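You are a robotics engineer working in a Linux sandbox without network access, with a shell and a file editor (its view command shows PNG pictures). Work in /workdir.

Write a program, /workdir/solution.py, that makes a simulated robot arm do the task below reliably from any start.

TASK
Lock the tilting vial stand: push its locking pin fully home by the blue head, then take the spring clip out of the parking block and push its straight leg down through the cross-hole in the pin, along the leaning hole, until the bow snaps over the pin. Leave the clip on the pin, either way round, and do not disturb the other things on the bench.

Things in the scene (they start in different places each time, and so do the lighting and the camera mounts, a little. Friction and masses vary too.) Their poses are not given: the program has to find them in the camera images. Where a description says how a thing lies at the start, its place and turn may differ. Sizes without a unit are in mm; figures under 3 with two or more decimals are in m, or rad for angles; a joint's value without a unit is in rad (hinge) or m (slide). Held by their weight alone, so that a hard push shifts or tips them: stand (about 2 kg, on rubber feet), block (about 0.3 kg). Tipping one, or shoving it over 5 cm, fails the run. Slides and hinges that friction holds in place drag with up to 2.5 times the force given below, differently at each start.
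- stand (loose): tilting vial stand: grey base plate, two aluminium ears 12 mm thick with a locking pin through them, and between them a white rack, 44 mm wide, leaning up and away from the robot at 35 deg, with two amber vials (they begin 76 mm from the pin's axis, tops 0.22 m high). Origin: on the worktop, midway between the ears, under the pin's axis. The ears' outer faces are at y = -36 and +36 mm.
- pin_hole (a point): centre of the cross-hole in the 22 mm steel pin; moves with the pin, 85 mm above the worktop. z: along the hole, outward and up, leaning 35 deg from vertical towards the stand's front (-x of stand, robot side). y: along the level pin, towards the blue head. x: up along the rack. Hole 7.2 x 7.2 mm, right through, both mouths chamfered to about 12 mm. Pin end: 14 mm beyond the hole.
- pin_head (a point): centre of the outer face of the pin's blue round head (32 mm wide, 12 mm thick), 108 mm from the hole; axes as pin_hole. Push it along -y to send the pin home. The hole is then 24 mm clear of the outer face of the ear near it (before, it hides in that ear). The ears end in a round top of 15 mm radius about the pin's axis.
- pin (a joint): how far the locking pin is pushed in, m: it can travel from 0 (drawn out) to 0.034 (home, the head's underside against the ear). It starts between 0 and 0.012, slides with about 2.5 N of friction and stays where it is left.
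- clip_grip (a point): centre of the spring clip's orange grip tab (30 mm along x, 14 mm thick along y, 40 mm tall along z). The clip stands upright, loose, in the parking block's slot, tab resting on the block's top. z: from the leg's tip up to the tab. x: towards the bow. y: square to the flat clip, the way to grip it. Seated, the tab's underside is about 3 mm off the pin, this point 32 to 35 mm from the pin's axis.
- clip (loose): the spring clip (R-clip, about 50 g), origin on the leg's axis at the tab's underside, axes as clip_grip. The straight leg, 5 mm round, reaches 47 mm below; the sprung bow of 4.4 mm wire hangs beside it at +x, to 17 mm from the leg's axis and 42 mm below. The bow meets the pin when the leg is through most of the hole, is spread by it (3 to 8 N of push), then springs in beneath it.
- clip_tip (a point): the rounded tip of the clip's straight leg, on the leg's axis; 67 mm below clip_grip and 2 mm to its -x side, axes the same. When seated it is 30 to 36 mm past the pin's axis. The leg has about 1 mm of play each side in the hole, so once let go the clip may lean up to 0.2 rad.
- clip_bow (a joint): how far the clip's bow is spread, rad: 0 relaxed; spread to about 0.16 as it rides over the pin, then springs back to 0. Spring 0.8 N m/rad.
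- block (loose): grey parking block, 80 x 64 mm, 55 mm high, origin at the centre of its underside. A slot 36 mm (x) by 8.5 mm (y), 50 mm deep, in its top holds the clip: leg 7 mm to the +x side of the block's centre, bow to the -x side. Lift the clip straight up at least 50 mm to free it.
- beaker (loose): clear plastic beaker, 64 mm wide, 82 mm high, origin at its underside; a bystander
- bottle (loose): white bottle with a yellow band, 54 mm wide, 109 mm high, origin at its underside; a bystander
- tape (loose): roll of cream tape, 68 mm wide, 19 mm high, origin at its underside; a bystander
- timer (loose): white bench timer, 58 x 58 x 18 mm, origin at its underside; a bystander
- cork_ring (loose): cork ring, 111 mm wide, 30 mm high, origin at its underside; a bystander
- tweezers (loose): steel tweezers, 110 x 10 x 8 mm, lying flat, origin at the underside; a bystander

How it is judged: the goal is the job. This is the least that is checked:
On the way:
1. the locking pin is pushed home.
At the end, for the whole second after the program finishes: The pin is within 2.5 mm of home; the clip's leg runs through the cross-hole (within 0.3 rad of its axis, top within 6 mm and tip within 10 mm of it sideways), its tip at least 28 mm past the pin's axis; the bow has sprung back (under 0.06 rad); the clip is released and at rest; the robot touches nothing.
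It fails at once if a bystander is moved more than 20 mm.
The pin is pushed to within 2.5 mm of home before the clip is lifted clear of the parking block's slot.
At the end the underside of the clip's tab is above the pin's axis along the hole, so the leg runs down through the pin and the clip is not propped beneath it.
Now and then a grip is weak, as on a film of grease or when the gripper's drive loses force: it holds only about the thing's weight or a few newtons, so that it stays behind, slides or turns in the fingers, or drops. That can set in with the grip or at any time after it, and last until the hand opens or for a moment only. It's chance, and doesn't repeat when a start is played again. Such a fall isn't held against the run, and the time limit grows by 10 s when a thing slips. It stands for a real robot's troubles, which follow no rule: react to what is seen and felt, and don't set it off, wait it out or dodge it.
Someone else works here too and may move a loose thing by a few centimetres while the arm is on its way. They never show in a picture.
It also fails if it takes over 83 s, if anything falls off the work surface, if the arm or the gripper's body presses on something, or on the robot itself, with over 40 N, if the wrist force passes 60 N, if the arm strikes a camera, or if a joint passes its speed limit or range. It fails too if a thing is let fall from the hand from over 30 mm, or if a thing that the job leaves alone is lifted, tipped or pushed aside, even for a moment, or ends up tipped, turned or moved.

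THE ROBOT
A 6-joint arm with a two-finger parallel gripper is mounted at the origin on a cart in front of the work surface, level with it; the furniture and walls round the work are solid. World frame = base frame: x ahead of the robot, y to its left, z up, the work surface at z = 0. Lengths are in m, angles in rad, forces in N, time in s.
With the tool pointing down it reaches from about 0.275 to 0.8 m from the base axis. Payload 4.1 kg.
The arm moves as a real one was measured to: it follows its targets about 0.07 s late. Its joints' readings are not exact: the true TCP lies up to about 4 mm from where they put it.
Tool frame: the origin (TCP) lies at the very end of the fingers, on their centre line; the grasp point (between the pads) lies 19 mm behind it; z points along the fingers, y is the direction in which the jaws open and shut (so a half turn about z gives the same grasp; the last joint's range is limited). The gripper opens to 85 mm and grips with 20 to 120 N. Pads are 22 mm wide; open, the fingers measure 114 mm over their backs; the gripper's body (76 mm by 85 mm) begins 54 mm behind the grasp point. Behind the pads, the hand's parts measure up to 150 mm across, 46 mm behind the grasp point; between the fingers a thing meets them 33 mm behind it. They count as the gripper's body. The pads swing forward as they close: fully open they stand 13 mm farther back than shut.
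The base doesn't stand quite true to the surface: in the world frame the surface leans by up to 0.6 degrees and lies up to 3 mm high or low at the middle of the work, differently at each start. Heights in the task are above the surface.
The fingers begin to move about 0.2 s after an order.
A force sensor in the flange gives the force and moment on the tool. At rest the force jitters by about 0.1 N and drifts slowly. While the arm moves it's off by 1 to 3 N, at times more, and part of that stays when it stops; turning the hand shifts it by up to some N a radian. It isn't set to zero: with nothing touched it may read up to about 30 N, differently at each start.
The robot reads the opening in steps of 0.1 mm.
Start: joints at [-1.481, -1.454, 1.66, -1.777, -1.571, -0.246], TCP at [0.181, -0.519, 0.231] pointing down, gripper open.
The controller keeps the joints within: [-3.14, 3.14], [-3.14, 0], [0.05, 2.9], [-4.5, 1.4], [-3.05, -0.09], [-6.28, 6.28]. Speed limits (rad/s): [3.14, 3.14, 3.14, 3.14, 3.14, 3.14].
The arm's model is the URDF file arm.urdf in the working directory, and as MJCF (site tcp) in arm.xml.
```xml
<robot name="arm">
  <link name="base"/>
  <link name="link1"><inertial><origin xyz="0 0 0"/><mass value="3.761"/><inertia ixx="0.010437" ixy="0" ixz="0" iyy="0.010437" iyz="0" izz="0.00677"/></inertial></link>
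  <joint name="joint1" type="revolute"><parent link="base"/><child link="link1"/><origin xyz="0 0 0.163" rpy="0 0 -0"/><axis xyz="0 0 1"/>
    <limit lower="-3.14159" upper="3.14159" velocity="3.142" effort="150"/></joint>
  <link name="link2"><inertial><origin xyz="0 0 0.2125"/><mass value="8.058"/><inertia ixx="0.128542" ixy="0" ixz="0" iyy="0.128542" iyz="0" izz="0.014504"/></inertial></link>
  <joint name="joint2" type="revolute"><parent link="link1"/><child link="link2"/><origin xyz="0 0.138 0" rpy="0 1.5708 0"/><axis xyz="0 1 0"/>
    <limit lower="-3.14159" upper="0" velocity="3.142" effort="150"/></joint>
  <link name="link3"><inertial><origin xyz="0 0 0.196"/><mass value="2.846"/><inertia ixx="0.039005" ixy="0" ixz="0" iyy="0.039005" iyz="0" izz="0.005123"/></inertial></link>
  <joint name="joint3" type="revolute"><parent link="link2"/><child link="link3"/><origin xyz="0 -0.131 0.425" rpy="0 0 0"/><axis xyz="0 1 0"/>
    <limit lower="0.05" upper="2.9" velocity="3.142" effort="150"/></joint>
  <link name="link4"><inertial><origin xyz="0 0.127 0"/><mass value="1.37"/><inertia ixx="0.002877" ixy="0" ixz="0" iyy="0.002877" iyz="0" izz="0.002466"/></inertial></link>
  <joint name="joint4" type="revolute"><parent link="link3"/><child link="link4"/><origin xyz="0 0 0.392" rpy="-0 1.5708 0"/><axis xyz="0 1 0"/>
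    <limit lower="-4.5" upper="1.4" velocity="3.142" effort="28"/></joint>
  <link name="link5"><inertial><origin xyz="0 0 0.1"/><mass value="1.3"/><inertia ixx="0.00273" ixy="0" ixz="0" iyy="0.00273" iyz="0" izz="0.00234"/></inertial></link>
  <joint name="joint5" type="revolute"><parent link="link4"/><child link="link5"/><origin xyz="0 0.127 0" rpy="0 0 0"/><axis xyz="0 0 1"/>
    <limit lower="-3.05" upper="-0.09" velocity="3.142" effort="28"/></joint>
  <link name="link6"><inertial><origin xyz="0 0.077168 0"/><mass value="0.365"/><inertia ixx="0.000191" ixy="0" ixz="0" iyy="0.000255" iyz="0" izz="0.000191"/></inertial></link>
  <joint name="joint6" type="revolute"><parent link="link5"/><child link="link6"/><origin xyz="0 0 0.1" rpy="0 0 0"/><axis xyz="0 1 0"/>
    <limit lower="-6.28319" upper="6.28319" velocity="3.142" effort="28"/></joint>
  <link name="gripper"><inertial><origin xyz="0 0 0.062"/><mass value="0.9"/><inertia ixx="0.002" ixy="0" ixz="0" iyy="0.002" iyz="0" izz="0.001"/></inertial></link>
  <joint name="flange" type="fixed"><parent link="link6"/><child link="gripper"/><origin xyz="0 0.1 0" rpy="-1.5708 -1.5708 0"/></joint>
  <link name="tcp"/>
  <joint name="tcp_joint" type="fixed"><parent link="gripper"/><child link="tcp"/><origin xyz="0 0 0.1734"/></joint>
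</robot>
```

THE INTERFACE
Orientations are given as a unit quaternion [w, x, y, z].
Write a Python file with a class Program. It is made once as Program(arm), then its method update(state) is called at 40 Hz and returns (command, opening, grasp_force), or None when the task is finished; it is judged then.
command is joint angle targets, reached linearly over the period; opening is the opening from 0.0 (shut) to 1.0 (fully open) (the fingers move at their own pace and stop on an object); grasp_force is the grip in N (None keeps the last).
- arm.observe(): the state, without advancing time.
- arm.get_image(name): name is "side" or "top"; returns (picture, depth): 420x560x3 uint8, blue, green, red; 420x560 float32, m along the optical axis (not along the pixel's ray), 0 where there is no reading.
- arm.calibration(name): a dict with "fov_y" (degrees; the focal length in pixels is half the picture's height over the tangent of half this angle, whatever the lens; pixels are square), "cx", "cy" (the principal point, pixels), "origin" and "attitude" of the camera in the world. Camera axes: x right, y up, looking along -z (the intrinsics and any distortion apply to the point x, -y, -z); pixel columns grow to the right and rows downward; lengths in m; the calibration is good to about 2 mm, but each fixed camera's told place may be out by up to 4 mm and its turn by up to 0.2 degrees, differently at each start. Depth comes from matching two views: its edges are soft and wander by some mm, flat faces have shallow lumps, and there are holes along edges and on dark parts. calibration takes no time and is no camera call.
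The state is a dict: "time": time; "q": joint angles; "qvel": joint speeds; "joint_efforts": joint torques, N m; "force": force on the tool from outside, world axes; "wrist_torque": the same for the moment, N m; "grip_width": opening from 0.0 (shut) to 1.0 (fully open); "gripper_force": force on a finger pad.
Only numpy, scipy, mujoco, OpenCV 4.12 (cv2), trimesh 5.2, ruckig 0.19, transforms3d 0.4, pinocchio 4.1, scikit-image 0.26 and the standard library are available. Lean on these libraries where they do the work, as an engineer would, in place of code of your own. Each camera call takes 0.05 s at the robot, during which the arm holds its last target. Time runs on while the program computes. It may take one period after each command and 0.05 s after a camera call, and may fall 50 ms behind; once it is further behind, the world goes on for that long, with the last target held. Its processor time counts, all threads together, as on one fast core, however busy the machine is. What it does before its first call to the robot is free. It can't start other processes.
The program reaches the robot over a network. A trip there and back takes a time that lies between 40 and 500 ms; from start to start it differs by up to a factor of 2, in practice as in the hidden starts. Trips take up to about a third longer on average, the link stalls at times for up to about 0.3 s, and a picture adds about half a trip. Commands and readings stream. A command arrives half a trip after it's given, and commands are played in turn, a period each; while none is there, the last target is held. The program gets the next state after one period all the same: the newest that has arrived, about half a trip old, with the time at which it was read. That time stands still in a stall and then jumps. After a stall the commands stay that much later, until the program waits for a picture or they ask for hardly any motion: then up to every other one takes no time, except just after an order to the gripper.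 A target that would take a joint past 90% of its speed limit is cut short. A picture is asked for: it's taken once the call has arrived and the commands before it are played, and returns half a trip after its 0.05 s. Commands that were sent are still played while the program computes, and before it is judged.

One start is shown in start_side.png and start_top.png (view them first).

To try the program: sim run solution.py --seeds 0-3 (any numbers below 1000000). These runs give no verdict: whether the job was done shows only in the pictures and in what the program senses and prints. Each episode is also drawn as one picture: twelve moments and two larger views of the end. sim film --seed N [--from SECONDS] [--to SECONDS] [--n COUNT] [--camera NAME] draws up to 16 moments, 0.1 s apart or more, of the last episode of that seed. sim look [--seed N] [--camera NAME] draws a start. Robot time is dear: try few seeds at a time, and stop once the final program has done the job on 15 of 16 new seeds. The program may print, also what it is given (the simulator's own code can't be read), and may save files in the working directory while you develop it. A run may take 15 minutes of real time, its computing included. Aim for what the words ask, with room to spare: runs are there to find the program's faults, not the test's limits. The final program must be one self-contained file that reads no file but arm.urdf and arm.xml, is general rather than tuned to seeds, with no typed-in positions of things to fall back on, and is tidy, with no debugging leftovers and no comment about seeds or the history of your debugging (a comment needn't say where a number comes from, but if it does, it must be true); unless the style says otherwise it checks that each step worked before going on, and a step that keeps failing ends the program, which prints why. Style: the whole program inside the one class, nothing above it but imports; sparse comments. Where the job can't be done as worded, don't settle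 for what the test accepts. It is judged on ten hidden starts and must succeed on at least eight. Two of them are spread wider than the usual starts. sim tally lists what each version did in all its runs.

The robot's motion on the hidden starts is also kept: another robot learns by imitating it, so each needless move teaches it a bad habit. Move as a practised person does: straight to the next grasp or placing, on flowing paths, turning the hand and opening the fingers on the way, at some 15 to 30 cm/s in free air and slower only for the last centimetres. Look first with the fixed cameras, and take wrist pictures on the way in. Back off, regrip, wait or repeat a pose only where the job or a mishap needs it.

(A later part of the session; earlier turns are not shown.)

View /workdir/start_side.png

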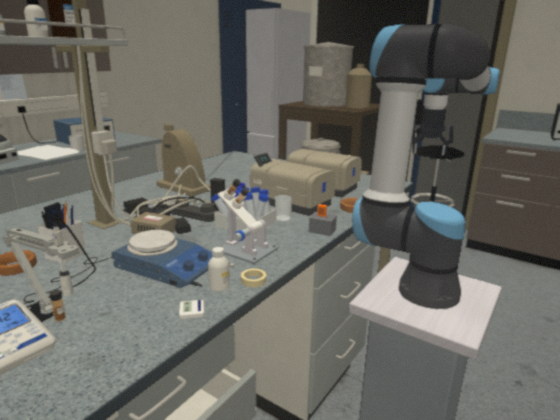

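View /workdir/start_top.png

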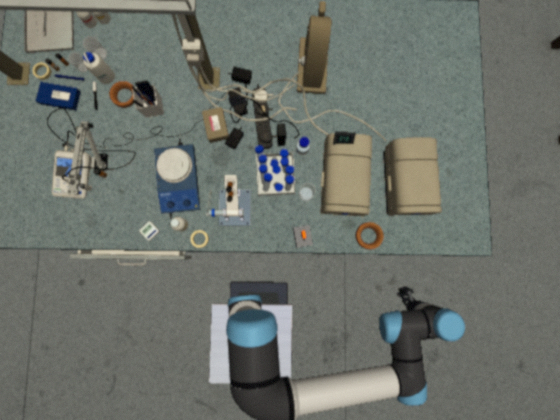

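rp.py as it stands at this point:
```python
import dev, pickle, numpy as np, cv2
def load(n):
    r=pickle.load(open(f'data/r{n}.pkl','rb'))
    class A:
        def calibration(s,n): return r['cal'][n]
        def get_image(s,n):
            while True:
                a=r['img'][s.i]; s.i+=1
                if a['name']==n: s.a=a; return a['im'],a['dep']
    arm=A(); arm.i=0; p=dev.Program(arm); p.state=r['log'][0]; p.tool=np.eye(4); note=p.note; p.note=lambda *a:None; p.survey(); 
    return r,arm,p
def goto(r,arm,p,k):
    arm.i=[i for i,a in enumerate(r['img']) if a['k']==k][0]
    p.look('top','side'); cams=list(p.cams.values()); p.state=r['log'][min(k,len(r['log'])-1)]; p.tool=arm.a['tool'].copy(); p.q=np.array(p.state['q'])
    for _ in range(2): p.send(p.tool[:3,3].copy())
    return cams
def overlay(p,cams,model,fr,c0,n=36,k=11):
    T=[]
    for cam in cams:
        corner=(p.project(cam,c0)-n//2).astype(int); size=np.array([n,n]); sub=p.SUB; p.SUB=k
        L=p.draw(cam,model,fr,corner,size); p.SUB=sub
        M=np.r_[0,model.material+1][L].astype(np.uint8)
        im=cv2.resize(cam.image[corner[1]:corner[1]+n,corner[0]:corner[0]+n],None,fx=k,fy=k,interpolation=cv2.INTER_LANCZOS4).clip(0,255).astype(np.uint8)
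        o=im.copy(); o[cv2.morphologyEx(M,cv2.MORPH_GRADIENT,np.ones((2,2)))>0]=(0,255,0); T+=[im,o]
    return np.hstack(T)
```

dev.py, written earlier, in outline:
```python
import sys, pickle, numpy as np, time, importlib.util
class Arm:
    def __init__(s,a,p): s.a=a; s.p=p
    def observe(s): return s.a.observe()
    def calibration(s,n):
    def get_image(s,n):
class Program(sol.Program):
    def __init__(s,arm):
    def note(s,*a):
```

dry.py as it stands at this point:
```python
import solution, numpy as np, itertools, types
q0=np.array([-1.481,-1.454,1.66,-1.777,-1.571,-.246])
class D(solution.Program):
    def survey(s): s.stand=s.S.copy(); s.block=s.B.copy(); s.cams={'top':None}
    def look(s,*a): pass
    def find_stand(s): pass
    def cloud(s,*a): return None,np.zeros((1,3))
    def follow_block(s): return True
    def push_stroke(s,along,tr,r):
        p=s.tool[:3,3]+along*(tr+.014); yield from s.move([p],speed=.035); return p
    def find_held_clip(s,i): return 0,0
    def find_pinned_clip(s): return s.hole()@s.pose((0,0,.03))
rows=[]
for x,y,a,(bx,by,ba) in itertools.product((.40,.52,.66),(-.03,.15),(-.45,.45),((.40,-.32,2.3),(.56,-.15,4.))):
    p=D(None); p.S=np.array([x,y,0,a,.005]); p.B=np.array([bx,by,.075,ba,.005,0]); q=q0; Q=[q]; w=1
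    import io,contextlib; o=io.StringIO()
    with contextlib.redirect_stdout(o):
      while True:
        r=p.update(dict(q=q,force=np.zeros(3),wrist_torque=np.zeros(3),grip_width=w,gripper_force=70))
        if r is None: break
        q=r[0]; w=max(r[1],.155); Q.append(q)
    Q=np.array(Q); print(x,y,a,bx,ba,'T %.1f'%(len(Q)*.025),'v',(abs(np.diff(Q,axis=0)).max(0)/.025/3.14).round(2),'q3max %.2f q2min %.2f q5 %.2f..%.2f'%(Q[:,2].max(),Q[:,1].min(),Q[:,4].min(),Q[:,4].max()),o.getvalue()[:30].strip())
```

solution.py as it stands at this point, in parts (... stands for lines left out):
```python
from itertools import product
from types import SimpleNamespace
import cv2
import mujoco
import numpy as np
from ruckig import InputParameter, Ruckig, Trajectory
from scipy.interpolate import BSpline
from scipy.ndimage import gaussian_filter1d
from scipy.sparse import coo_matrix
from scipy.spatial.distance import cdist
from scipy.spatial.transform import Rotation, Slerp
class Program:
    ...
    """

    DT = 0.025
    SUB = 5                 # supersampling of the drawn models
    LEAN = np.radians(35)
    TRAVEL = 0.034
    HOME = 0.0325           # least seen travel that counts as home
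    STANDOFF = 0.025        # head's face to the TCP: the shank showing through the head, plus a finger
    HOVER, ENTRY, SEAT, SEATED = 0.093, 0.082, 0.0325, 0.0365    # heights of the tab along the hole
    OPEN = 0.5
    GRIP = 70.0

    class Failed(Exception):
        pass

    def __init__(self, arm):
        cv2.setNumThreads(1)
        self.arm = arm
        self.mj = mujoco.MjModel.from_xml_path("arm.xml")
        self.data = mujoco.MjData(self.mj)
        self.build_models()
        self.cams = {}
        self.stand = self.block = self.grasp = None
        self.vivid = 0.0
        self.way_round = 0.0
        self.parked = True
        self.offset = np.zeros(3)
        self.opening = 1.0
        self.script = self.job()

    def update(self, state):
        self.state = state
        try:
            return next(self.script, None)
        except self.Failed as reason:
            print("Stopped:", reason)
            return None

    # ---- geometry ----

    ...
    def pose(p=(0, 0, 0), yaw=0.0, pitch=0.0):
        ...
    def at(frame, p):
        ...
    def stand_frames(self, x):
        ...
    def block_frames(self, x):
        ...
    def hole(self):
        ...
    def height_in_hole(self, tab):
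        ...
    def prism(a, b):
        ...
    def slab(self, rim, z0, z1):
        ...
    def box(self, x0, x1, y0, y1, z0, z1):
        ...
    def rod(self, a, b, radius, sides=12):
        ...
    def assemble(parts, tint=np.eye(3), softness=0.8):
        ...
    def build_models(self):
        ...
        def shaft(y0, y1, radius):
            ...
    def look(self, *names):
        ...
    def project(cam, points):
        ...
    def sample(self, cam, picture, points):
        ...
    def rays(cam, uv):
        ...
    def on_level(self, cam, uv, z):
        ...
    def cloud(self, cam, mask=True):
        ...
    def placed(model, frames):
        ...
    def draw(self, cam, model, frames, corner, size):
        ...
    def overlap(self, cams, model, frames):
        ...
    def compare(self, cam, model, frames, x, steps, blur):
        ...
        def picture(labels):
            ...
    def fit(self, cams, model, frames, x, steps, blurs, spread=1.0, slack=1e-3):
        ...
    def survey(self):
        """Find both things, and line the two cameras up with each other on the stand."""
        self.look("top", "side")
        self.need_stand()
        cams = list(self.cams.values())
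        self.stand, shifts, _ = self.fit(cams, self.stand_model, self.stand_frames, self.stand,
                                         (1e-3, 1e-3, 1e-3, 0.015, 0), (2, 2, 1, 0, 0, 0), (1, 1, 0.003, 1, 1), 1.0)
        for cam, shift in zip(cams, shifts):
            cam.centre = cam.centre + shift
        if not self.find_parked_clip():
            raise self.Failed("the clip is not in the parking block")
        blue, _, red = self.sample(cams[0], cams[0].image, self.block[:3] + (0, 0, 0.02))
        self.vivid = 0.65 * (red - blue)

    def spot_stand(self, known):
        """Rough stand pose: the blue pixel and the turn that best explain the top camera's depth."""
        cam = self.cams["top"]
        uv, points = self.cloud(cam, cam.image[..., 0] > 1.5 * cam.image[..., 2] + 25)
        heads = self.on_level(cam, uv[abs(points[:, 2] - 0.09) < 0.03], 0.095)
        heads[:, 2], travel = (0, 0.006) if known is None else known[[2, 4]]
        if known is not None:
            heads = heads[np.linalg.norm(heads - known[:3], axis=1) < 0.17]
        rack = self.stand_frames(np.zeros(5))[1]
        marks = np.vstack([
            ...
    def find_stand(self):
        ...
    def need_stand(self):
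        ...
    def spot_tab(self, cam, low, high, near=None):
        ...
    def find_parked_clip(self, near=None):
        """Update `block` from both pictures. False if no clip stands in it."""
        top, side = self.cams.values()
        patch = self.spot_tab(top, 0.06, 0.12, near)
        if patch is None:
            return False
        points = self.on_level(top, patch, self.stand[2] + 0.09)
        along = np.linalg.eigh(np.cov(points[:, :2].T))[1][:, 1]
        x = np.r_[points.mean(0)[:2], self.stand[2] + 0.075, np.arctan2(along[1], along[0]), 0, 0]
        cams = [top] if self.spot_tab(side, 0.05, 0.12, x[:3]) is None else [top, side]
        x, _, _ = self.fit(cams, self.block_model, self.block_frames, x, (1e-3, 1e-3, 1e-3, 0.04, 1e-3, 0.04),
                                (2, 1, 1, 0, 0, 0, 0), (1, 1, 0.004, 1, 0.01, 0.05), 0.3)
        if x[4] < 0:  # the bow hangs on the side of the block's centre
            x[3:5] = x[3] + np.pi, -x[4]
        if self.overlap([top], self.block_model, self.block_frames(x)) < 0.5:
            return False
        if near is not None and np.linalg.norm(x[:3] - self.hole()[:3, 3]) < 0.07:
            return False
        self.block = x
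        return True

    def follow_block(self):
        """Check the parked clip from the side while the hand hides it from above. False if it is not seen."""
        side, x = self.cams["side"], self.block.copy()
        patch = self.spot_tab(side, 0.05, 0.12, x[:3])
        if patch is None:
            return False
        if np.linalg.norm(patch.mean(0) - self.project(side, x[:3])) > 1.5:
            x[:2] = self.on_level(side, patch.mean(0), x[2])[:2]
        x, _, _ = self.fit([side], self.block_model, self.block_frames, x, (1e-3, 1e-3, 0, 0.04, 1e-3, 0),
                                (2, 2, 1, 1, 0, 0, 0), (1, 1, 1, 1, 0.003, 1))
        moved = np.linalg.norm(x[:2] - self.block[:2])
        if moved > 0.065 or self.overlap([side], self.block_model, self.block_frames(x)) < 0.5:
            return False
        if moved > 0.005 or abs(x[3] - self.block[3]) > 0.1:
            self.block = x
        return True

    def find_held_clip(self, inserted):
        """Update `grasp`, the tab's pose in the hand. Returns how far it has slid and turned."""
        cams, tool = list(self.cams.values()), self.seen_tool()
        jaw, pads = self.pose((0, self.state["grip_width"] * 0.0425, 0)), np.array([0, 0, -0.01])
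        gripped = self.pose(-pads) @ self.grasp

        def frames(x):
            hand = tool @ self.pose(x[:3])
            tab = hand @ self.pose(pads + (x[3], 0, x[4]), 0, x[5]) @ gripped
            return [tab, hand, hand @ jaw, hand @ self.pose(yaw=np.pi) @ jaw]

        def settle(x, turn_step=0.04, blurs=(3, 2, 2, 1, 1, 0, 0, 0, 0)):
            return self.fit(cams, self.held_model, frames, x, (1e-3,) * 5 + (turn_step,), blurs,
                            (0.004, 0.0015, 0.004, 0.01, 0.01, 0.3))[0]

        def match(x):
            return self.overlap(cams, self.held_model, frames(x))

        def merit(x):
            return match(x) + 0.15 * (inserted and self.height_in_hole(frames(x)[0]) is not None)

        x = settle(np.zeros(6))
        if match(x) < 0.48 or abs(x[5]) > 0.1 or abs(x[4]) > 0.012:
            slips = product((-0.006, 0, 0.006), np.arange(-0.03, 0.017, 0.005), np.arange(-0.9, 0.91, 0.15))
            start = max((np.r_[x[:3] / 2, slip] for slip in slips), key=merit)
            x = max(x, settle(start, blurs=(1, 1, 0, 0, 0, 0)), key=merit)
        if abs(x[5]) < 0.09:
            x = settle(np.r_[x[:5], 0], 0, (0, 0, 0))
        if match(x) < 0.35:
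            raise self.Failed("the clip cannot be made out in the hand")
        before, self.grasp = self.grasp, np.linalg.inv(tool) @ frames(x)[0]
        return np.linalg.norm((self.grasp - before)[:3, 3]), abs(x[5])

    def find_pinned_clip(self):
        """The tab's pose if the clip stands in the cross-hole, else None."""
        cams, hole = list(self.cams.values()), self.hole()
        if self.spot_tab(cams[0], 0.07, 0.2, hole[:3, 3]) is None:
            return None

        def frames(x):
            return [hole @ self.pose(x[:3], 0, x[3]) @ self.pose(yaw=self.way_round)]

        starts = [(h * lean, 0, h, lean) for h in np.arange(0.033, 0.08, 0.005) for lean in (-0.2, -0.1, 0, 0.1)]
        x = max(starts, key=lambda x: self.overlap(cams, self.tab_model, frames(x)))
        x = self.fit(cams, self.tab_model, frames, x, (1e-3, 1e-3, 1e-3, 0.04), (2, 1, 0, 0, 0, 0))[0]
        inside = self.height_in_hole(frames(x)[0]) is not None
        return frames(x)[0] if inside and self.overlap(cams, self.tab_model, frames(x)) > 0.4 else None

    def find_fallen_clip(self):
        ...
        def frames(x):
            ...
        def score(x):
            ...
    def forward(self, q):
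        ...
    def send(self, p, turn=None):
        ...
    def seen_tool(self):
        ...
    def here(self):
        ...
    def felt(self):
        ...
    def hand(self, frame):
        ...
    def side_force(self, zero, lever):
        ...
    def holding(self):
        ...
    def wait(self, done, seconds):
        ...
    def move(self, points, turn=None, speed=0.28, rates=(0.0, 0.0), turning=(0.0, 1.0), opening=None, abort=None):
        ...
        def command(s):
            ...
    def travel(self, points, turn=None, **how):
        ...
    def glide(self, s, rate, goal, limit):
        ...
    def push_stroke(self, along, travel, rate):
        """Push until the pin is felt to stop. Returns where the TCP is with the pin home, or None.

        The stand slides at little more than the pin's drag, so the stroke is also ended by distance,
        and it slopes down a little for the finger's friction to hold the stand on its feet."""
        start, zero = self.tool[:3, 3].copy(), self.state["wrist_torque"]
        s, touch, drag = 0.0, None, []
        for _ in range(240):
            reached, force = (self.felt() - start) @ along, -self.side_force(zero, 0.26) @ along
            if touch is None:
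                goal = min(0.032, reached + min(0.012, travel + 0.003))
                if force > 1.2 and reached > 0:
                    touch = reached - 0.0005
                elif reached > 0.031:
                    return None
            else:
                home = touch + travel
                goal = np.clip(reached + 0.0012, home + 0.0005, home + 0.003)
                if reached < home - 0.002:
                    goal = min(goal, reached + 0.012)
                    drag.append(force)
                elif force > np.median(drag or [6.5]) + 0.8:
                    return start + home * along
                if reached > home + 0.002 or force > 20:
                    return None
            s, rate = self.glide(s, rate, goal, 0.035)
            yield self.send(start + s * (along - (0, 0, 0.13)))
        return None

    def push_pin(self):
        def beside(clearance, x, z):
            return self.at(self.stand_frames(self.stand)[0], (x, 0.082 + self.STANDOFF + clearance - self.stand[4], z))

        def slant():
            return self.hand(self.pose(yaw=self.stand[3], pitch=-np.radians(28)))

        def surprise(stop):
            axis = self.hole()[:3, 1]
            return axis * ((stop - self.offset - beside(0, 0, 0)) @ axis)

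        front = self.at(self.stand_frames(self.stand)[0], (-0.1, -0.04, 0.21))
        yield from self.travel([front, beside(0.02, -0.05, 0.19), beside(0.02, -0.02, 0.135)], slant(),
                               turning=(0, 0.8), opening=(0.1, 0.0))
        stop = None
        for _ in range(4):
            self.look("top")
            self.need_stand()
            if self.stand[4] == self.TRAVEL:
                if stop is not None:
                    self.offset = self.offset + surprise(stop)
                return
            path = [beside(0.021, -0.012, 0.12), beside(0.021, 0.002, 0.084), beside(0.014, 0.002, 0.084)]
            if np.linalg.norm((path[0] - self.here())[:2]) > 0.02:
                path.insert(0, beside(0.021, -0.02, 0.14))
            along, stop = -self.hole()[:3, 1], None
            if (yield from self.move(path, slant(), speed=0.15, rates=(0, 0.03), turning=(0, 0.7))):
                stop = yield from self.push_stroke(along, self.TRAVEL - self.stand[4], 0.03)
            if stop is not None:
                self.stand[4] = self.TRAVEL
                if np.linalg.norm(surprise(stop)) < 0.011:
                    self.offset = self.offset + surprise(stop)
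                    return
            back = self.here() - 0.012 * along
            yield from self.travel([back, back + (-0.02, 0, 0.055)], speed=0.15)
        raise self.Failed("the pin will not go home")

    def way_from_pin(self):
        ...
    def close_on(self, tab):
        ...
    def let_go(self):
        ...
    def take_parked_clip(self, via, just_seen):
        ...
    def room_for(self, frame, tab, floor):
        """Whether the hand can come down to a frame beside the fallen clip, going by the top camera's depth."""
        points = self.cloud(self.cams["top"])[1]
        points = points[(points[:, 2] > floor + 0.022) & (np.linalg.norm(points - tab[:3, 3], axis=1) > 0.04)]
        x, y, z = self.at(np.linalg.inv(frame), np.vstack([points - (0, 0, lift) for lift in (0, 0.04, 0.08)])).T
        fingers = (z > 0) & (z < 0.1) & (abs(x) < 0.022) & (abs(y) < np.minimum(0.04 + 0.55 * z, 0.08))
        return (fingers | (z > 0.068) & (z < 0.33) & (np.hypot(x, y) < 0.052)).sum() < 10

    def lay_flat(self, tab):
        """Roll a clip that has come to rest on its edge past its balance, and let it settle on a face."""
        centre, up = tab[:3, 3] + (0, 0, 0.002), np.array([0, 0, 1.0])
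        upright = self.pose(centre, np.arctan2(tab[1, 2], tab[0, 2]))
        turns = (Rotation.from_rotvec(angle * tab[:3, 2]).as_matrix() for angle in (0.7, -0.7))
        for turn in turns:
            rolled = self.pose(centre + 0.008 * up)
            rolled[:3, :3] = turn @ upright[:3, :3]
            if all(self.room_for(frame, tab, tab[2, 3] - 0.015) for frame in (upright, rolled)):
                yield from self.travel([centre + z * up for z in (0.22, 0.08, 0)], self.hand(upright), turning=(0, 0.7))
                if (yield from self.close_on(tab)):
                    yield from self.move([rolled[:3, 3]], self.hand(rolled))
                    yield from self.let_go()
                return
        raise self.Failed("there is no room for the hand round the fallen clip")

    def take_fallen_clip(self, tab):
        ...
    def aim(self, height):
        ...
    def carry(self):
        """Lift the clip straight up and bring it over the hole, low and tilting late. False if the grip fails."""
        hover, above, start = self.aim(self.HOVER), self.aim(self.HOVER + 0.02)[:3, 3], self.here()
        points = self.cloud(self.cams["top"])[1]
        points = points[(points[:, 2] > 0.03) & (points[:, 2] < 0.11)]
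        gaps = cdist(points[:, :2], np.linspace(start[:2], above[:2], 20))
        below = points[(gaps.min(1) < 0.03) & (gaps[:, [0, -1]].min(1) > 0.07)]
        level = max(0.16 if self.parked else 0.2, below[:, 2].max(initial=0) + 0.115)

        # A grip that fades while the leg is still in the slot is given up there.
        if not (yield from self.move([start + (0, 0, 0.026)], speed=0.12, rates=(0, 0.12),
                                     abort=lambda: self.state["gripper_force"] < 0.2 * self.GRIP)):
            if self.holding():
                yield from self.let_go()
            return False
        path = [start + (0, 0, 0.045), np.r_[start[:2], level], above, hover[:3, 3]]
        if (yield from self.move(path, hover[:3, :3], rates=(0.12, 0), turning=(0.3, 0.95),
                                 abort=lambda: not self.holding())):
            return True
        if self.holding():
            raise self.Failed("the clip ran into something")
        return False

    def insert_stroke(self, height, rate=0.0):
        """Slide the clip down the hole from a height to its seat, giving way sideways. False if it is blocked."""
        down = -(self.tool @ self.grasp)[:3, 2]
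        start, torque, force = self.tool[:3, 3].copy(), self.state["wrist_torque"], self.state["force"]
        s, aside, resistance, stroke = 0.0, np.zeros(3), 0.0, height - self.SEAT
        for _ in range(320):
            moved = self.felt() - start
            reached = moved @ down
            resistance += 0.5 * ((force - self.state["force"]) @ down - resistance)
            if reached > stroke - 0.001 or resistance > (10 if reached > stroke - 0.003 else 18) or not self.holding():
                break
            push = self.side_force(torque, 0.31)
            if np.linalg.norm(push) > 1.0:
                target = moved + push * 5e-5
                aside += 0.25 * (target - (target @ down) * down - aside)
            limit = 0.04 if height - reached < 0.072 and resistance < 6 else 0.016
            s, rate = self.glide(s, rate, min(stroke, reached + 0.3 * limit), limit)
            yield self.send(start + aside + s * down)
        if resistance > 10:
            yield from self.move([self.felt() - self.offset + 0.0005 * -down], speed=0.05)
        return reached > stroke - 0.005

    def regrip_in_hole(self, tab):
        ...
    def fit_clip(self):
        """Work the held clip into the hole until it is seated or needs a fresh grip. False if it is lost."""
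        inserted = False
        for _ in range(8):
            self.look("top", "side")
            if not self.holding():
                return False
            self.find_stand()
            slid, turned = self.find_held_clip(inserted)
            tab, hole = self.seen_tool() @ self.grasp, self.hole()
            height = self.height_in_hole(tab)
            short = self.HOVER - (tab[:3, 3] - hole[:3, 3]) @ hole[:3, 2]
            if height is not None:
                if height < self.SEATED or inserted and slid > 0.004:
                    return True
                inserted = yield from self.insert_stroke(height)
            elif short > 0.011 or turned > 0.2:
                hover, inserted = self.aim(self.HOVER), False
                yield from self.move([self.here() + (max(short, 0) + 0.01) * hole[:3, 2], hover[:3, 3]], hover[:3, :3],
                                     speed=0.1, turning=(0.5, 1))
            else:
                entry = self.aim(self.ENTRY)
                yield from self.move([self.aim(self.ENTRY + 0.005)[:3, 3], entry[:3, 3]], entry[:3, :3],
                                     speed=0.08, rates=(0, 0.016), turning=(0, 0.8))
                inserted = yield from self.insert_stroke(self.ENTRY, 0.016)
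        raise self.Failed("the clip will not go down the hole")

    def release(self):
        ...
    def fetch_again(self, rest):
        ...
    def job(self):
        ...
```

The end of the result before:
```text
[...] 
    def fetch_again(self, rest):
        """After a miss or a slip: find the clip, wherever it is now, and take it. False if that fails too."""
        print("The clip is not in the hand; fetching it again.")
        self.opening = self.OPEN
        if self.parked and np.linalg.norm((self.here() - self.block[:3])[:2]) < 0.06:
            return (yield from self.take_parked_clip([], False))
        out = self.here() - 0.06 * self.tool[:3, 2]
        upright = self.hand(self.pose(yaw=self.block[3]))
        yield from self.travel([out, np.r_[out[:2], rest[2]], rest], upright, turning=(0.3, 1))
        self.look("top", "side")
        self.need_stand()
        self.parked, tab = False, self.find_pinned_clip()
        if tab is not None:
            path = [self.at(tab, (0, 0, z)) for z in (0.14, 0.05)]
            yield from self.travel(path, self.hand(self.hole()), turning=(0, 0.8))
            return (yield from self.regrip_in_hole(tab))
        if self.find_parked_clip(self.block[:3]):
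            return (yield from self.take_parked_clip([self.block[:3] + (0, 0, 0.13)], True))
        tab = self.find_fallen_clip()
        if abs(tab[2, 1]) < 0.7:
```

```bash
cd /workdir; python - <<'E'
s=open('solution.py').read()
def rep(a,b):
    global s
    assert s.count(a)==1,(s.count(a),a); s=s.replace(a,b)
rep('''    def find_held_clip(self, inserted):
        """Update `grasp`, the tab's pose in the hand. Returns how far it has slid and turned."""''',
'''    def find_held_clip(self, inserted, least_turn):
        """Update `grasp`, the tab's pose in the hand. Returns how far it has turned, or None if it is hidden."""''')
rep("if abs(x[5]) < 0.09:","if abs(x[5]) < least_turn:")
rep('''            raise self.Failed("the clip cannot be made out in the hand")
        before, self.grasp = self.grasp, np.linalg.inv(tool) @ frames(x)[0]
        return np.linalg.norm((self.grasp - before)[:3, 3]), abs(x[5])
''','''            return None
        self.grasp = np.linalg.inv(tool) @ frames(x)[0]
        return abs(x[5])
''')
a=s.index("        inserted = False\n        for _ in range(8):"); b=s.index("                hover, inserted = self.aim")
s=s[:a]+'''        inserted, strokes = False, 0
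        for _ in range(8):
            self.look("top", "side")
            if not self.holding():
                return False
            self.find_stand()
            # A small turn is taken for noise unless a stroke has just missed.
            turned = self.find_held_clip(inserted, 0.04 if strokes and not inserted else 0.09)
            if turned is None:
                if inserted:
                    return True
                raise self.Failed("the clip cannot be made out in the hand")
            tab, hole = self.seen_tool() @ self.grasp, self.hole()
            height = self.height_in_hole(tab)
            short = self.HOVER - (tab[:3, 3] - hole[:3, 3]) @ hole[:3, 2]
            if height is not None:
                if strokes or height < self.SEATED:
                    return True
                inserted, strokes = (yield from self.insert_stroke(height)), strokes + 1
            elif short > 0.011 or turned > 0.2:
'''+s[b:]
rep("inserted = yield from self.insert_stroke(self.ENTRY, 0.016)","inserted, strokes = (yield from self.insert_stroke(self.ENTRY, 0.016)), strokes + 1")
rep("self.felt() - self.offset + 0.0005 * -down]","self.felt() - self.offset - 0.0005 * down]")
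rep('''        x, _, _ = self.fit(cams, self.block_model, self.block_frames, x, (1e-3, 1e-3, 1e-3, 0.04, 1e-3, 0.04),
                                (2, 1, 1, 0, 0, 0, 0), (1, 1, 0.004, 1, 0.01, 0.05), 0.3)''','''        x = self.fit(cams, self.block_model, self.block_frames, x, (1e-3, 1e-3, 1e-3, 0.04, 1e-3, 0.04),
                     (2, 1, 1, 0, 0, 0, 0), (1, 1, 0.004, 1, 0.01, 0.05), 0.3)[0]''')
rep('''        x, _, _ = self.fit([side], self.block_model, self.block_frames, x, (1e-3, 1e-3, 0, 0.04, 1e-3, 0),
                                (2, 2, 1, 1, 0, 0, 0), (1, 1, 1, 1, 0.003, 1))''','''        x = self.fit([side], self.block_model, self.block_frames, x, (1e-3, 1e-3, 0, 0.04, 1e-3, 0),
                     (2, 2, 1, 1, 0, 0, 0), (1, 1, 1, 1, 0.003, 1))[0]''')
rep('''        turns = (Rotation.from_rotvec(angle * tab[:3, 2]).as_matrix() for angle in (0.7, -0.7))
        for turn in turns:
            rolled = self.pose(centre + 0.008 * up)
            rolled[:3, :3] = turn @ upright[:3, :3]
''','''        for angle in (0.7, -0.7):
            rolled = self.pose(centre + 0.008 * up)
            rolled[:3, :3] = Rotation.from_rotvec(angle * tab[:3, 2]).as_matrix() @ upright[:3, :3]
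''')
open('solution.py','w').write(s)
E
sed -i 's/def find_held_clip(s,i): return 0,0/def find_held_clip(s,*a): return 0/' dry.py; python dry.py | awk '{print $NF, $(NF-5)}' | sort | uniq -c
cat > t11.py <<'E'
from rp import *
rng=np.random.default_rng(0)
for n in (35118,37409,74890,15629,62683,50645,38435,40228,12657,96493):
    r,arm,p=load(n); b=p.block.copy(); arm.i=2; p.look('side'); E=[]
    for k in range(6):
        a=rng.uniform(0,6.3); p.block=b+np.r_[.035*np.cos(a),.035*np.sin(a),0,rng.uniform(-.25,.25),0,0]
        ok=p.follow_block(); e=p.block-b; E.append('%d(%.1f,%.2f)'%(ok,np.linalg.norm(e[:2])*1e3,e[3]))
    print(n,*E)
E
export OMP_NUM_THREADS=1 OPENBLAS_NUM_THREADS=1; python t11.py; sim run solution.py --seeds 100-103
```

```text
     24 m Stopped:
35118 1(2.4,-0.02) 1(2.4,-0.02) 1(2.1,-0.01) 1(3.0,-0.01) 1(2.8,-0.01) 1(2.3,-0.02)
37409 1(1.5,0.01) 1(1.0,0.01) 1(1.3,0.01) 1(0.9,0.01) 1(1.2,0.00) 1(1.5,0.01)
74890 1(0.5,0.01) 1(0.4,0.04) 1(0.6,0.02) 1(0.6,0.00) 1(0.5,0.02) 1(0.5,0.00)
15629 1(3.6,0.03) 1(3.5,0.03) 1(3.5,0.03) 1(3.3,0.02) 1(3.6,0.03) 1(3.4,0.03)
62683 1(0.5,0.04) 1(0.8,-0.02) 1(1.1,-0.03) 1(0.5,-0.03) 1(0.5,0.03) 1(0.6,-0.02)
50645 1(0.7,-0.02) 1(0.7,-0.02) 1(0.8,-0.02) 1(0.7,-0.02) 1(0.7,-0.02) 1(0.7,-0.02)
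38435 1(0.5,-0.00) 1(0.7,-0.01) 1(0.7,-0.00) 1(0.7,-0.00) 1(0.8,-0.01) 1(0.7,-0.00)
40228 1(0.3,0.08) 1(0.8,0.09) 1(0.3,0.07) 1(0.8,0.09) 1(0.8,0.09) 1(0.6,0.09)
12657 1(2.1,0.01) 1(2.6,-0.01) 1(3.4,-0.03) 1(2.1,0.01) 1(3.4,-0.02) 1(2.1,0.01)
96493 1(0.4,-0.01) 1(0.4,-0.01) 1(0.5,-0.01) 1(0.4,-0.01) 1(0.3,-0.01) 1(0.5,-0.01)
seed 100: ran (20.72 s, 0.7 s of it while the program computed)
  peaks (forces smoothed over 0.04 s; joint_speed as a share of its limit): {'wrist_N': 10.22, 'joint_speed': 0.44}
  printed:
    Done: pin home, clip seated (tab 28 mm from the pin's axis, lean 0.14 rad).
seed 101: ran (19.43 s, 1.02 s of it while the program computed)
  peaks (forces smoothed over 0.04 s; joint_speed as a share of its limit): {'wrist_N': 12.6, 'joint_speed': 0.47}
  printed:
    Done: pin home, clip seated (tab 29 mm from the pin's axis, lean 0.17 rad).
seed 102: stopped at 5.48 s: the force at the wrist passed 60 N (5.48 s, 0.53 s of it while the program computed)
  peaks (forces smoothed over 0.04 s; joint_speed as a share of its limit): {'wrist_N': 60.05, 'joint_speed': 0.34}; upsets: ['stand was moved 26 mm at 3.5 s']
seed 103: ran (19.27 s, 0.8 s of it while the program computed)
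  peaks (forces smoothed over 0.04 s; joint_speed as a share of its limit): {'wrist_N': 10.46, 'joint_speed': 0.53}; upsets: ['stand was moved 18 mm at 3.3 s']
  printed:
    Done: pin home, clip seated (tab 28 mm from the pin's axis, lean 0.21 rad).
seed 100 drawn, picture: /workdir/pics/film_42_100.png
seed 101 drawn, picture: /workdir/pics/film_42_101.png
seed 102 drawn, picture: /workdir/pics/film_42_102.png
seed 103 drawn, picture: /workdir/pics/film_42_103.png
4 run
```

```bash
cd /workdir; python dry.py | head -2; sim film --seed 102 --from 3.3 --to 5.5 --n 12 --camera top; cat > pre.py <<'E'
import sys; sys.path.insert(0,'/workdir')
import dev
class Program(dev.Program):
    n=0
    def need_stand(s):
        super().need_stand(); s.n+=1; s.note('stand now',s.stand)
        if s.n==2: raise s.Failed('look only')
E
sim run pre.py --seeds 102
```

```text
0.4 -0.03 -0.45 0.4 2.3 T 3.1 v [0.53 0.35 0.22 0.27 0.23 0.4 ] q3max 2.52 q2min -2.50 q5 -1.79..-1.37 Stopped: the stand cannot be m
0.4 -0.03 -0.45 0.56 4.0 T 3.1 v [0.53 0.35 0.22 0.27 0.23 0.4 ] q3max 2.52 q2min -2.50 q5 -1.79..-1.37 Stopped: the stand cannot be m
picture: /workdir/pics/part_1_102.png
seed 102: ran (5.94 s, 0.28 s of it while the program computed)
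  peaks (forces smoothed over 0.04 s; joint_speed as a share of its limit): {'wrist_N': 1.58, 'joint_speed': 0.34}; upsets: ['stand was moved 26 mm at 3.3 s']
  printed:
    0.00 stand now [ 0.5082  0.102   0.     -0.105   0.0096]
    4.23 stand now [ 0.4839  0.1069 -0.0007 -0.1033  0.009 ]
    Stopped: look only
    rec 60275
seed 102 drawn, picture: /workdir/pics/film_43_102.png
1 run
```

View /workdir/pics/part_1_102.png

```bash
cd /workdir; python - <<'E'
import pickle,cv2,numpy as np
r=pickle.load(open('data/r60275.pkl','rb'))
c=[cv2.resize(a['im'][170:290,150:300] if a['name']=='top' else a['im'][180:300,170:320],None,fx=4,fy=4,interpolation=cv2.INTER_CUBIC) for a in r['img']]
cv2.imwrite('pics/v.png',np.hstack(c))
E
cp pics/film_42_102.png pics/f.png
```

View /workdir/pics/v.png

View /workdir/pics/f.png

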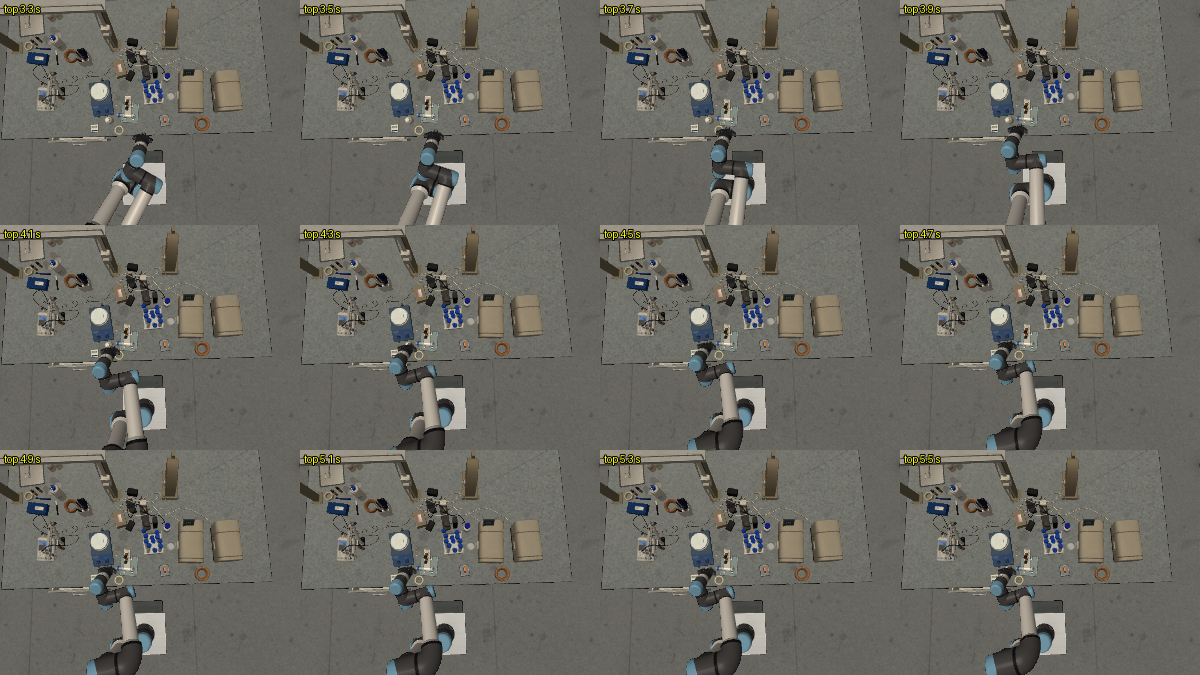

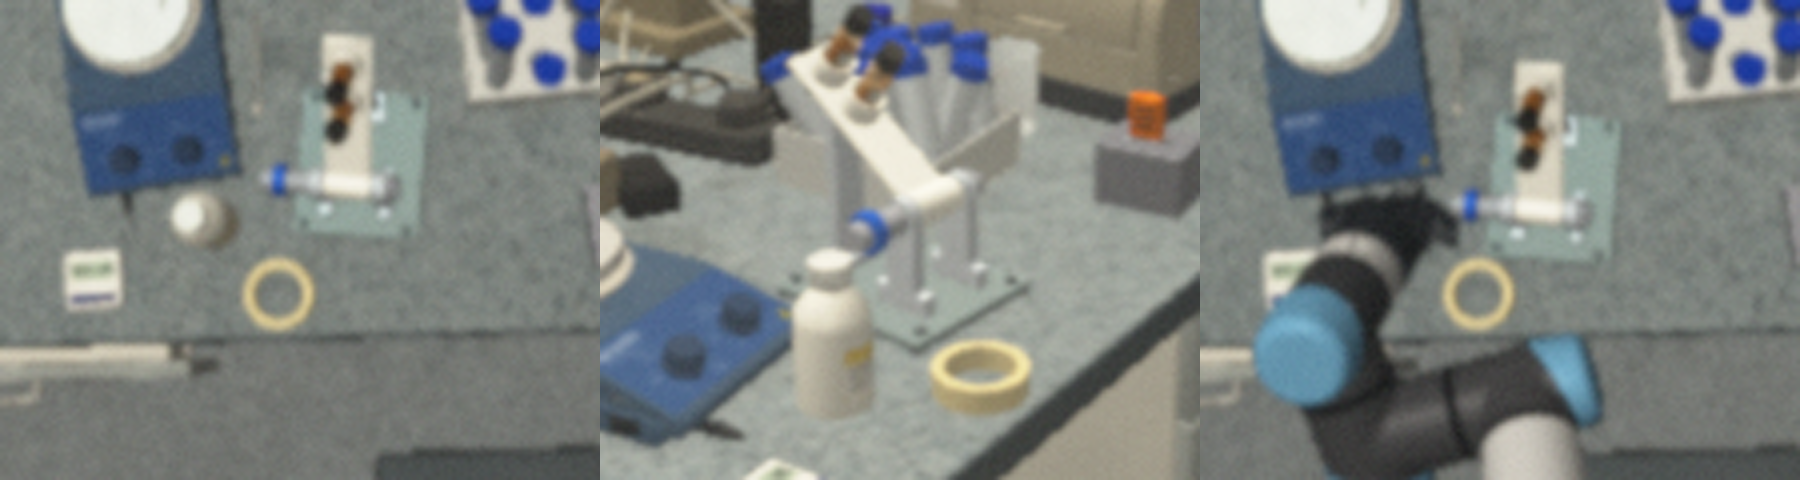

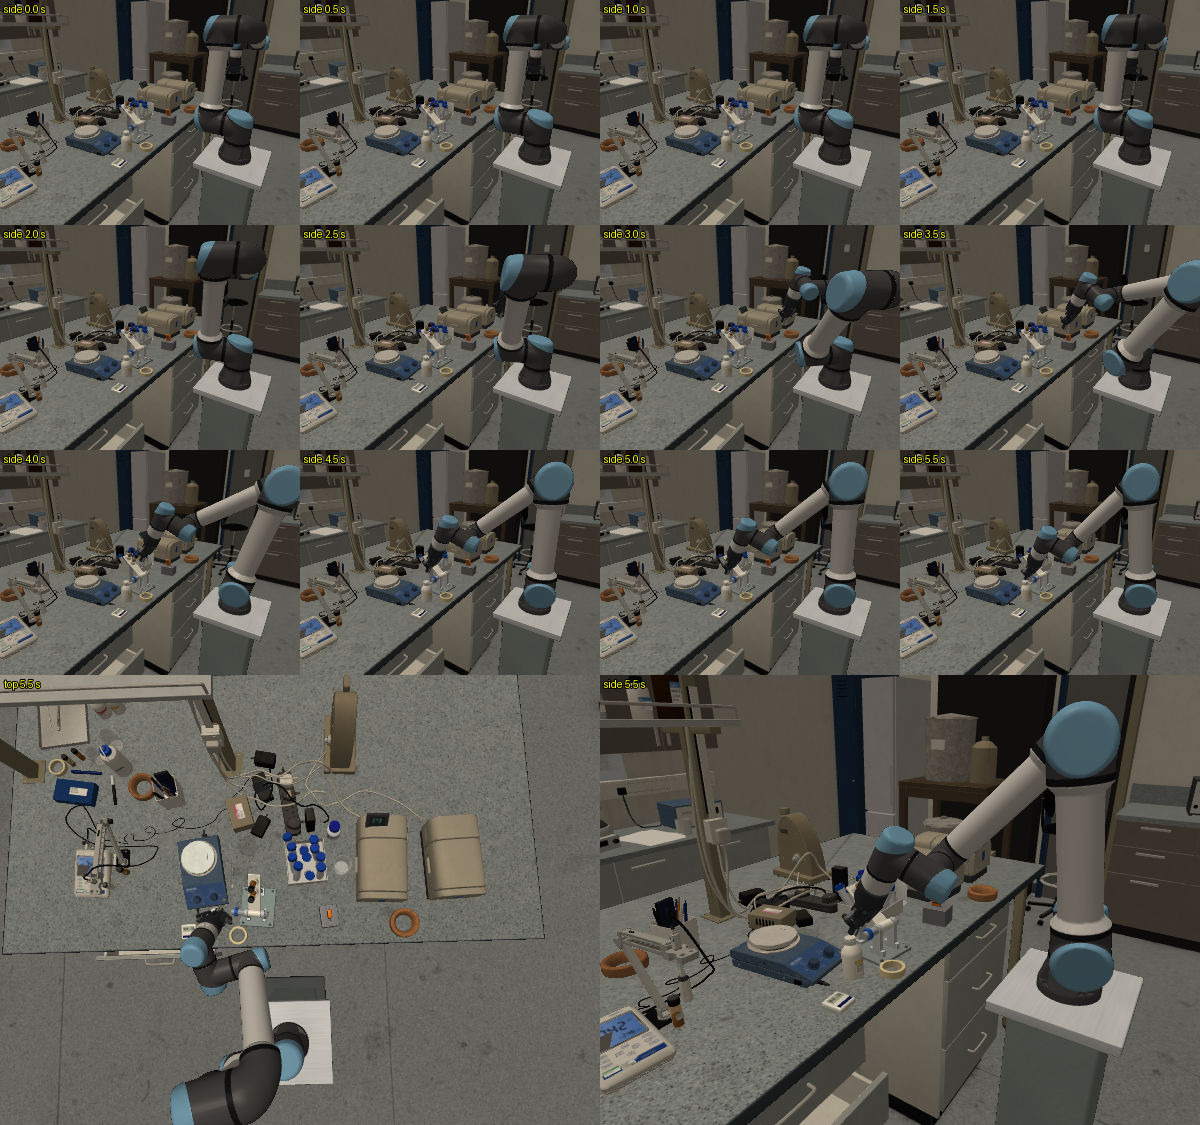

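```bash
cd /workdir; python - <<'E'
s=open('solution.py').read()
def rep(a,b):
    global s
    assert s.count(a)==1,(s.count(a),a); s=s.replace(a,b)
rep('''        self.vivid = 0.65 * (red - blue)
''','''        self.vivid = 0.65 * (red - blue)
        self.map_clutter()

    def map_clutter(self):
        """Keep the tops of the tall things round the work, for the hand to stay clear of."""
        points = self.cloud(self.cams["top"])[1]
        x, y, z = self.at(np.linalg.inv(self.stand_frames(self.stand)[0]), points).T
        near = (np.hypot(x, y) < 0.5) & (points[:, 0] > self.stand[0] - 0.15)
        points[:, 2] -= np.median(z[near & (np.hypot(x, y) < 0.25) & (abs(z) < 0.015)])
        stand = (abs(x - 0.05) < 0.1) & (abs(y) < 0.06) | (abs(x) < 0.028) & (abs(y) < 0.104 - self.stand[4])
        self.clutter = points[near & ~stand & (z > 0.035)]
''')
rep('''        points = self.cloud(self.cams["top"])[1]
        points = points[(points[:, 2] > 0.03) & (points[:, 2] < 0.11)]
        gaps = cdist(points[:, :2], np.linspace(start[:2], above[:2], 20))
        below = points[(gaps.min(1) < 0.03) & (gaps[:, [0, -1]].min(1) > 0.07)]
''','''        gaps = cdist(self.clutter[:, :2], np.linspace(start[:2], above[:2], 20))
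        below = self.clutter[(gaps.min(1) < 0.03) & (gaps[:, [0, -1]].min(1) > 0.07)]
''')
a=s.index("    def push_pin(self):"); b=s.index("        def surprise(stop)")
s=s[:a]+'''    def plan_push(self):
        """The hand's lean, spin, sideways shift and gap to the pin: the plainest that clear the clutter."""
        base = self.stand_frames(self.stand)[0]
        face = self.at(base, (0, 0.082 - self.stand[4], 0.081))
        near = self.clutter[np.linalg.norm((self.clutter - face)[:, :2], axis=1) < 0.16]
        heights = np.arange(0, 0.13, 0.006)
        widths = np.c_[np.interp(heights, (0.03, 0.05, 0.1, 0.12), (0.011, 0.02, 0.02, 0.038)),
                       np.interp(heights, (0.022, 0.06), (0.0145, 0.06))]
        outline = np.vstack([np.c_[widths * side, heights] for side in product((-1, 0, 1), np.linspace(-1, 1, 5))])

        def room(way):
            lean, spin, shift, gap = way
            hand = self.pose(face, self.stand[3]) @ self.pose((shift, self.standoff(spin) + gap, 0), 0, -lean)
            hand = self.at(hand @ self.pose(yaw=spin), outline)
            above = np.maximum(hand[:, 2:] - near[:, 2], 0)
            return np.hypot(cdist(hand[:, :2], near[:, :2]), above).min(initial=1)

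        best = None
        for gap, spin, shift, lean in product((0.012, 0.007), (0, np.pi / 2), (0.002, 0.009, -0.006), (0.5, 0.25, 0)):
            way = lean, spin, shift, gap
            best = max(best or (0, way), (room(way), way), key=lambda option: option[0])
            if best[0] > 0.016:
                break
        return best[1]

    def standoff(self, spin):
        """From the head's face to the TCP: the shank showing through the head, plus half the shut fingers."""
        return 0.0105 + (0.011 if spin else 0.0145)

    def push_pin(self):
        def beside(gap, x, z):
            y = 0.082 + self.standoff(spin) + gap - self.stand[4]
            return self.at(self.stand_frames(self.stand)[0], (x, y, z))

        def slant(lean):
            return self.hand(self.pose(yaw=self.stand[3], pitch=-lean) @ self.pose(yaw=spin))

'''+s[b:]
a=s.index("        front = self.at(self.stand_frames"); b=s.index("            along, stop = -self.hole()")
s=s[:a]+'''        # The hand waits leaning back, out of the top camera's view of the stand.
        spin, stop = self.plan_push()[1], None
        front = self.at(self.stand_frames(self.stand)[0], (-0.1, -0.04, 0.21))
        yield from self.travel([front, beside(0.012, -0.05, 0.19), beside(0.012, -0.02, 0.14)], slant(0.5),
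                               turning=(0, 0.8), opening=(0.1, 0.0))
        for _ in range(4):
            self.look("top")
            self.need_stand()
            if self.stand[4] == self.TRAVEL:
                if stop is not None:
                    self.offset = self.offset + surprise(stop)
                return
            lean, spin, shift, gap = self.plan_push()
            path = [beside(gap, shift - 0.03 * lean, 0.122), beside(gap, shift, 0.084), beside(gap - 0.005, shift, 0.084)]
            turn, share = slant(lean), 0.7
            if np.linalg.norm((path[0] - self.here())[:2]) > 0.02 or not np.allclose(turn, self.tool[:3, :3], atol=0.1):
                path, share = [beside(gap, shift - 0.04 * lean, 0.145)] + path, 0.55
'''+s[b:]
rep("self.move(path, slant(), speed=0.15, rates=(0, 0.03), turning=(0, 0.7))","self.move(path, turn, speed=0.15, rates=(0, 0.03), turning=(0, share))")
rep("    STANDOFF = 0.025        # head's face to the TCP: the shank showing through the head, plus a finger\n","")
rep("OPEN = 0.5\n","OPEN = 0.45\n")
rep("goal = min(0.032, reached","goal = min(0.024, reached"); rep("elif reached > 0.031:","elif reached > 0.023:")
rep("self.stand = self.block = self.grasp = None","self.stand = self.block = self.grasp = self.clutter = None")
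open('solution.py','w').write(s)
E
cat > t12.py <<'E'
from rp import *
import time,itertools
r,arm,p=load(60275); p.stand=np.array([0.4839,0.1069,-0.0007,-0.1033,0.009])
c=p.at(np.linalg.inv(p.stand_frames(p.stand)[0]),p.clutter)*1000
print('x\\y',*['%4d'%y for y in range(176,80,-6)])
for x in range(24,-66,-6): print('%3d'%x,*['%4d'%c[(abs(c[:,0]-x)<3)&(abs(c[:,1]-y)<3),2].max(initial=0) for y in range(176,80,-6)])
import solution,inspect,textwrap
src=textwrap.dedent(inspect.getsource(solution.Program.plan_push)).replace("return best[1]","return best,room((.5,0,.002,.012))")
ns=dict(vars(solution)); exec(src,ns)
s0=p.stand.copy()
for dx in (.06,.025,0,-.025,-.05):
    for dy in (0,-.015,-.03):
        p.stand=s0+[dx,dy,0,0,0]; t=time.time(); b,d=ns['plan_push'](p); print(dx,dy,'room %.1f'%(b[0]*1e3),np.round(b[1],3),'default %.1f'%(d*1e3),'%.2fs'%(time.time()-t))
for n in (35118,37409,74890,15629,62683,50645,63651,12833,12657,96493,38435,40228,97606):
    r,arm,p=load(n); b,d=ns['plan_push'](p); print(n,'room %.1f'%(b[0]*1e3),np.round(b[1],3),len(p.clutter))
E
export OMP_NUM_THREADS=1 OPENBLAS_NUM_THREADS=1; python t12.py
```

```text
x\y  176  170  164  158  152  146  140  134  128  122  116  110  104   98   92   86
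 24   35   33    0    0    0    0    0    0    0    0    0    0    0    0    0    0
 18    0    0    0    0    0    0    0    0    0    0    0    0    0    0    0    0
 12    0    0    0    0    0    0   47    0    0    0    0    0    0    0    0    0
  6    0    0    0   49   52   58   61    0   71   33    0    0    0    0    0    0
  0    0    0    0    0   81   79   86   93   89   62    0    0    0    0    0    0
 -6   34    0    0   73    0   96  104  105   99   85   52    0    0    0    0    0
-12    0    0   65    0   89  100  105  107  106   86   69   57    0    0    0    0
-18   37   38   66    0   96  102  109  110  106   88   84   36    0    0    0    0
-24    0    0   57    0   80   98  104  105   98   90   77   53    0    0    0    0
-30    0    0   45   55    0   79   93   86   84   84   61    0    0    0    0    0
-36    0    0    0   41   65   78   78   85   74   63    0    0    0    0    0    0
-42    0    0    0   35    0   48   55   58    0    0    0    0    0    0    0    0
-48    0    0    0    0    0    0    0    0    0    0    0    0    0    0    0    0
-54    0    0    0    0    0    0    0    0    0    0    0    0    0    0    0    0
-60    0    0    0    0    0    0    0    0    0    0    0    0    0    0    0    0
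0.06 0 room 26.1 [0.5   0.    0.002 0.012] default 26.1 0.01s
0.06 -0.015 room 29.8 [0.5   0.    0.002 0.012] default 29.8 0.01s
0.06 -0.03 room 31.0 [0.5   0.    0.002 0.012] default 31.0 0.01s
0.025 0 room 20.1 [0.25  0.    0.009 0.012] default 5.3 0.02s
0.025 -0.015 room 24.2 [0.    0.    0.002 0.012] default 5.0 0.01s
0.025 -0.03 room 19.7 [0.25  0.    0.002 0.012] default 7.9 0.01s
0 0 room 9.5 [0.    1.571 0.009 0.007] default 0.7 0.13s
0 -0.015 room 17.6 [0.    1.571 0.009 0.012] default 6.8 0.05s
0 -0.03 room 19.6 [0.    0.    0.002 0.012] default 14.5 0.01s
-0.025 0 room 9.1 [ 0.5    1.571 -0.006  0.007] default 1.1 0.10s
-0.025 -0.015 room 17.6 [0.5   1.571 0.002 0.012] default 11.6 0.03s
-0.025 -0.03 room 23.4 [0.5   0.    0.002 0.012] default 23.4 0.00s
-0.05 0 room 17.0 [ 0.5    0.    -0.006  0.012] default 11.2 0.02s
-0.05 -0.015 room 21.1 [0.5   0.    0.002 0.012] default 21.1 0.00s
-0.05 -0.03 room 32.7 [0.5   0.    0.002 0.012] default 32.7 0.00s
35118 room 26.4 [0.5   0.    0.002 0.012] 7271
37409 room 30.7 [0.5   0.    0.002 0.012] 8121
74890 room 18.0 [0.5   0.    0.002 0.012] 7218
15629 room 67.1 [0.5   0.    0.002 0.012] 8852
62683 room 1000.0 [0.5   0.    0.002 0.012] 7749
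50645 room 39.5 [0.5   0.    0.002 0.012] 8447
63651 room 16.6 [0.    1.571 0.009 0.012] 8332
12833 room 116.4 [0.5   0.    0.002 0.012] 8150
12657 room 22.2 [0.5   0.    0.002 0.012] 7145
96493 room 118.5 [0.5   0.    0.002 0.012] 9352
38435 room 42.3 [0.5   0.    0.002 0.012] 8175
40228 room 35.1 [0.5   0.    0.002 0.012] 7558
97606 room 41.5 [0.5   0.    0.002 0.012] 7697
```

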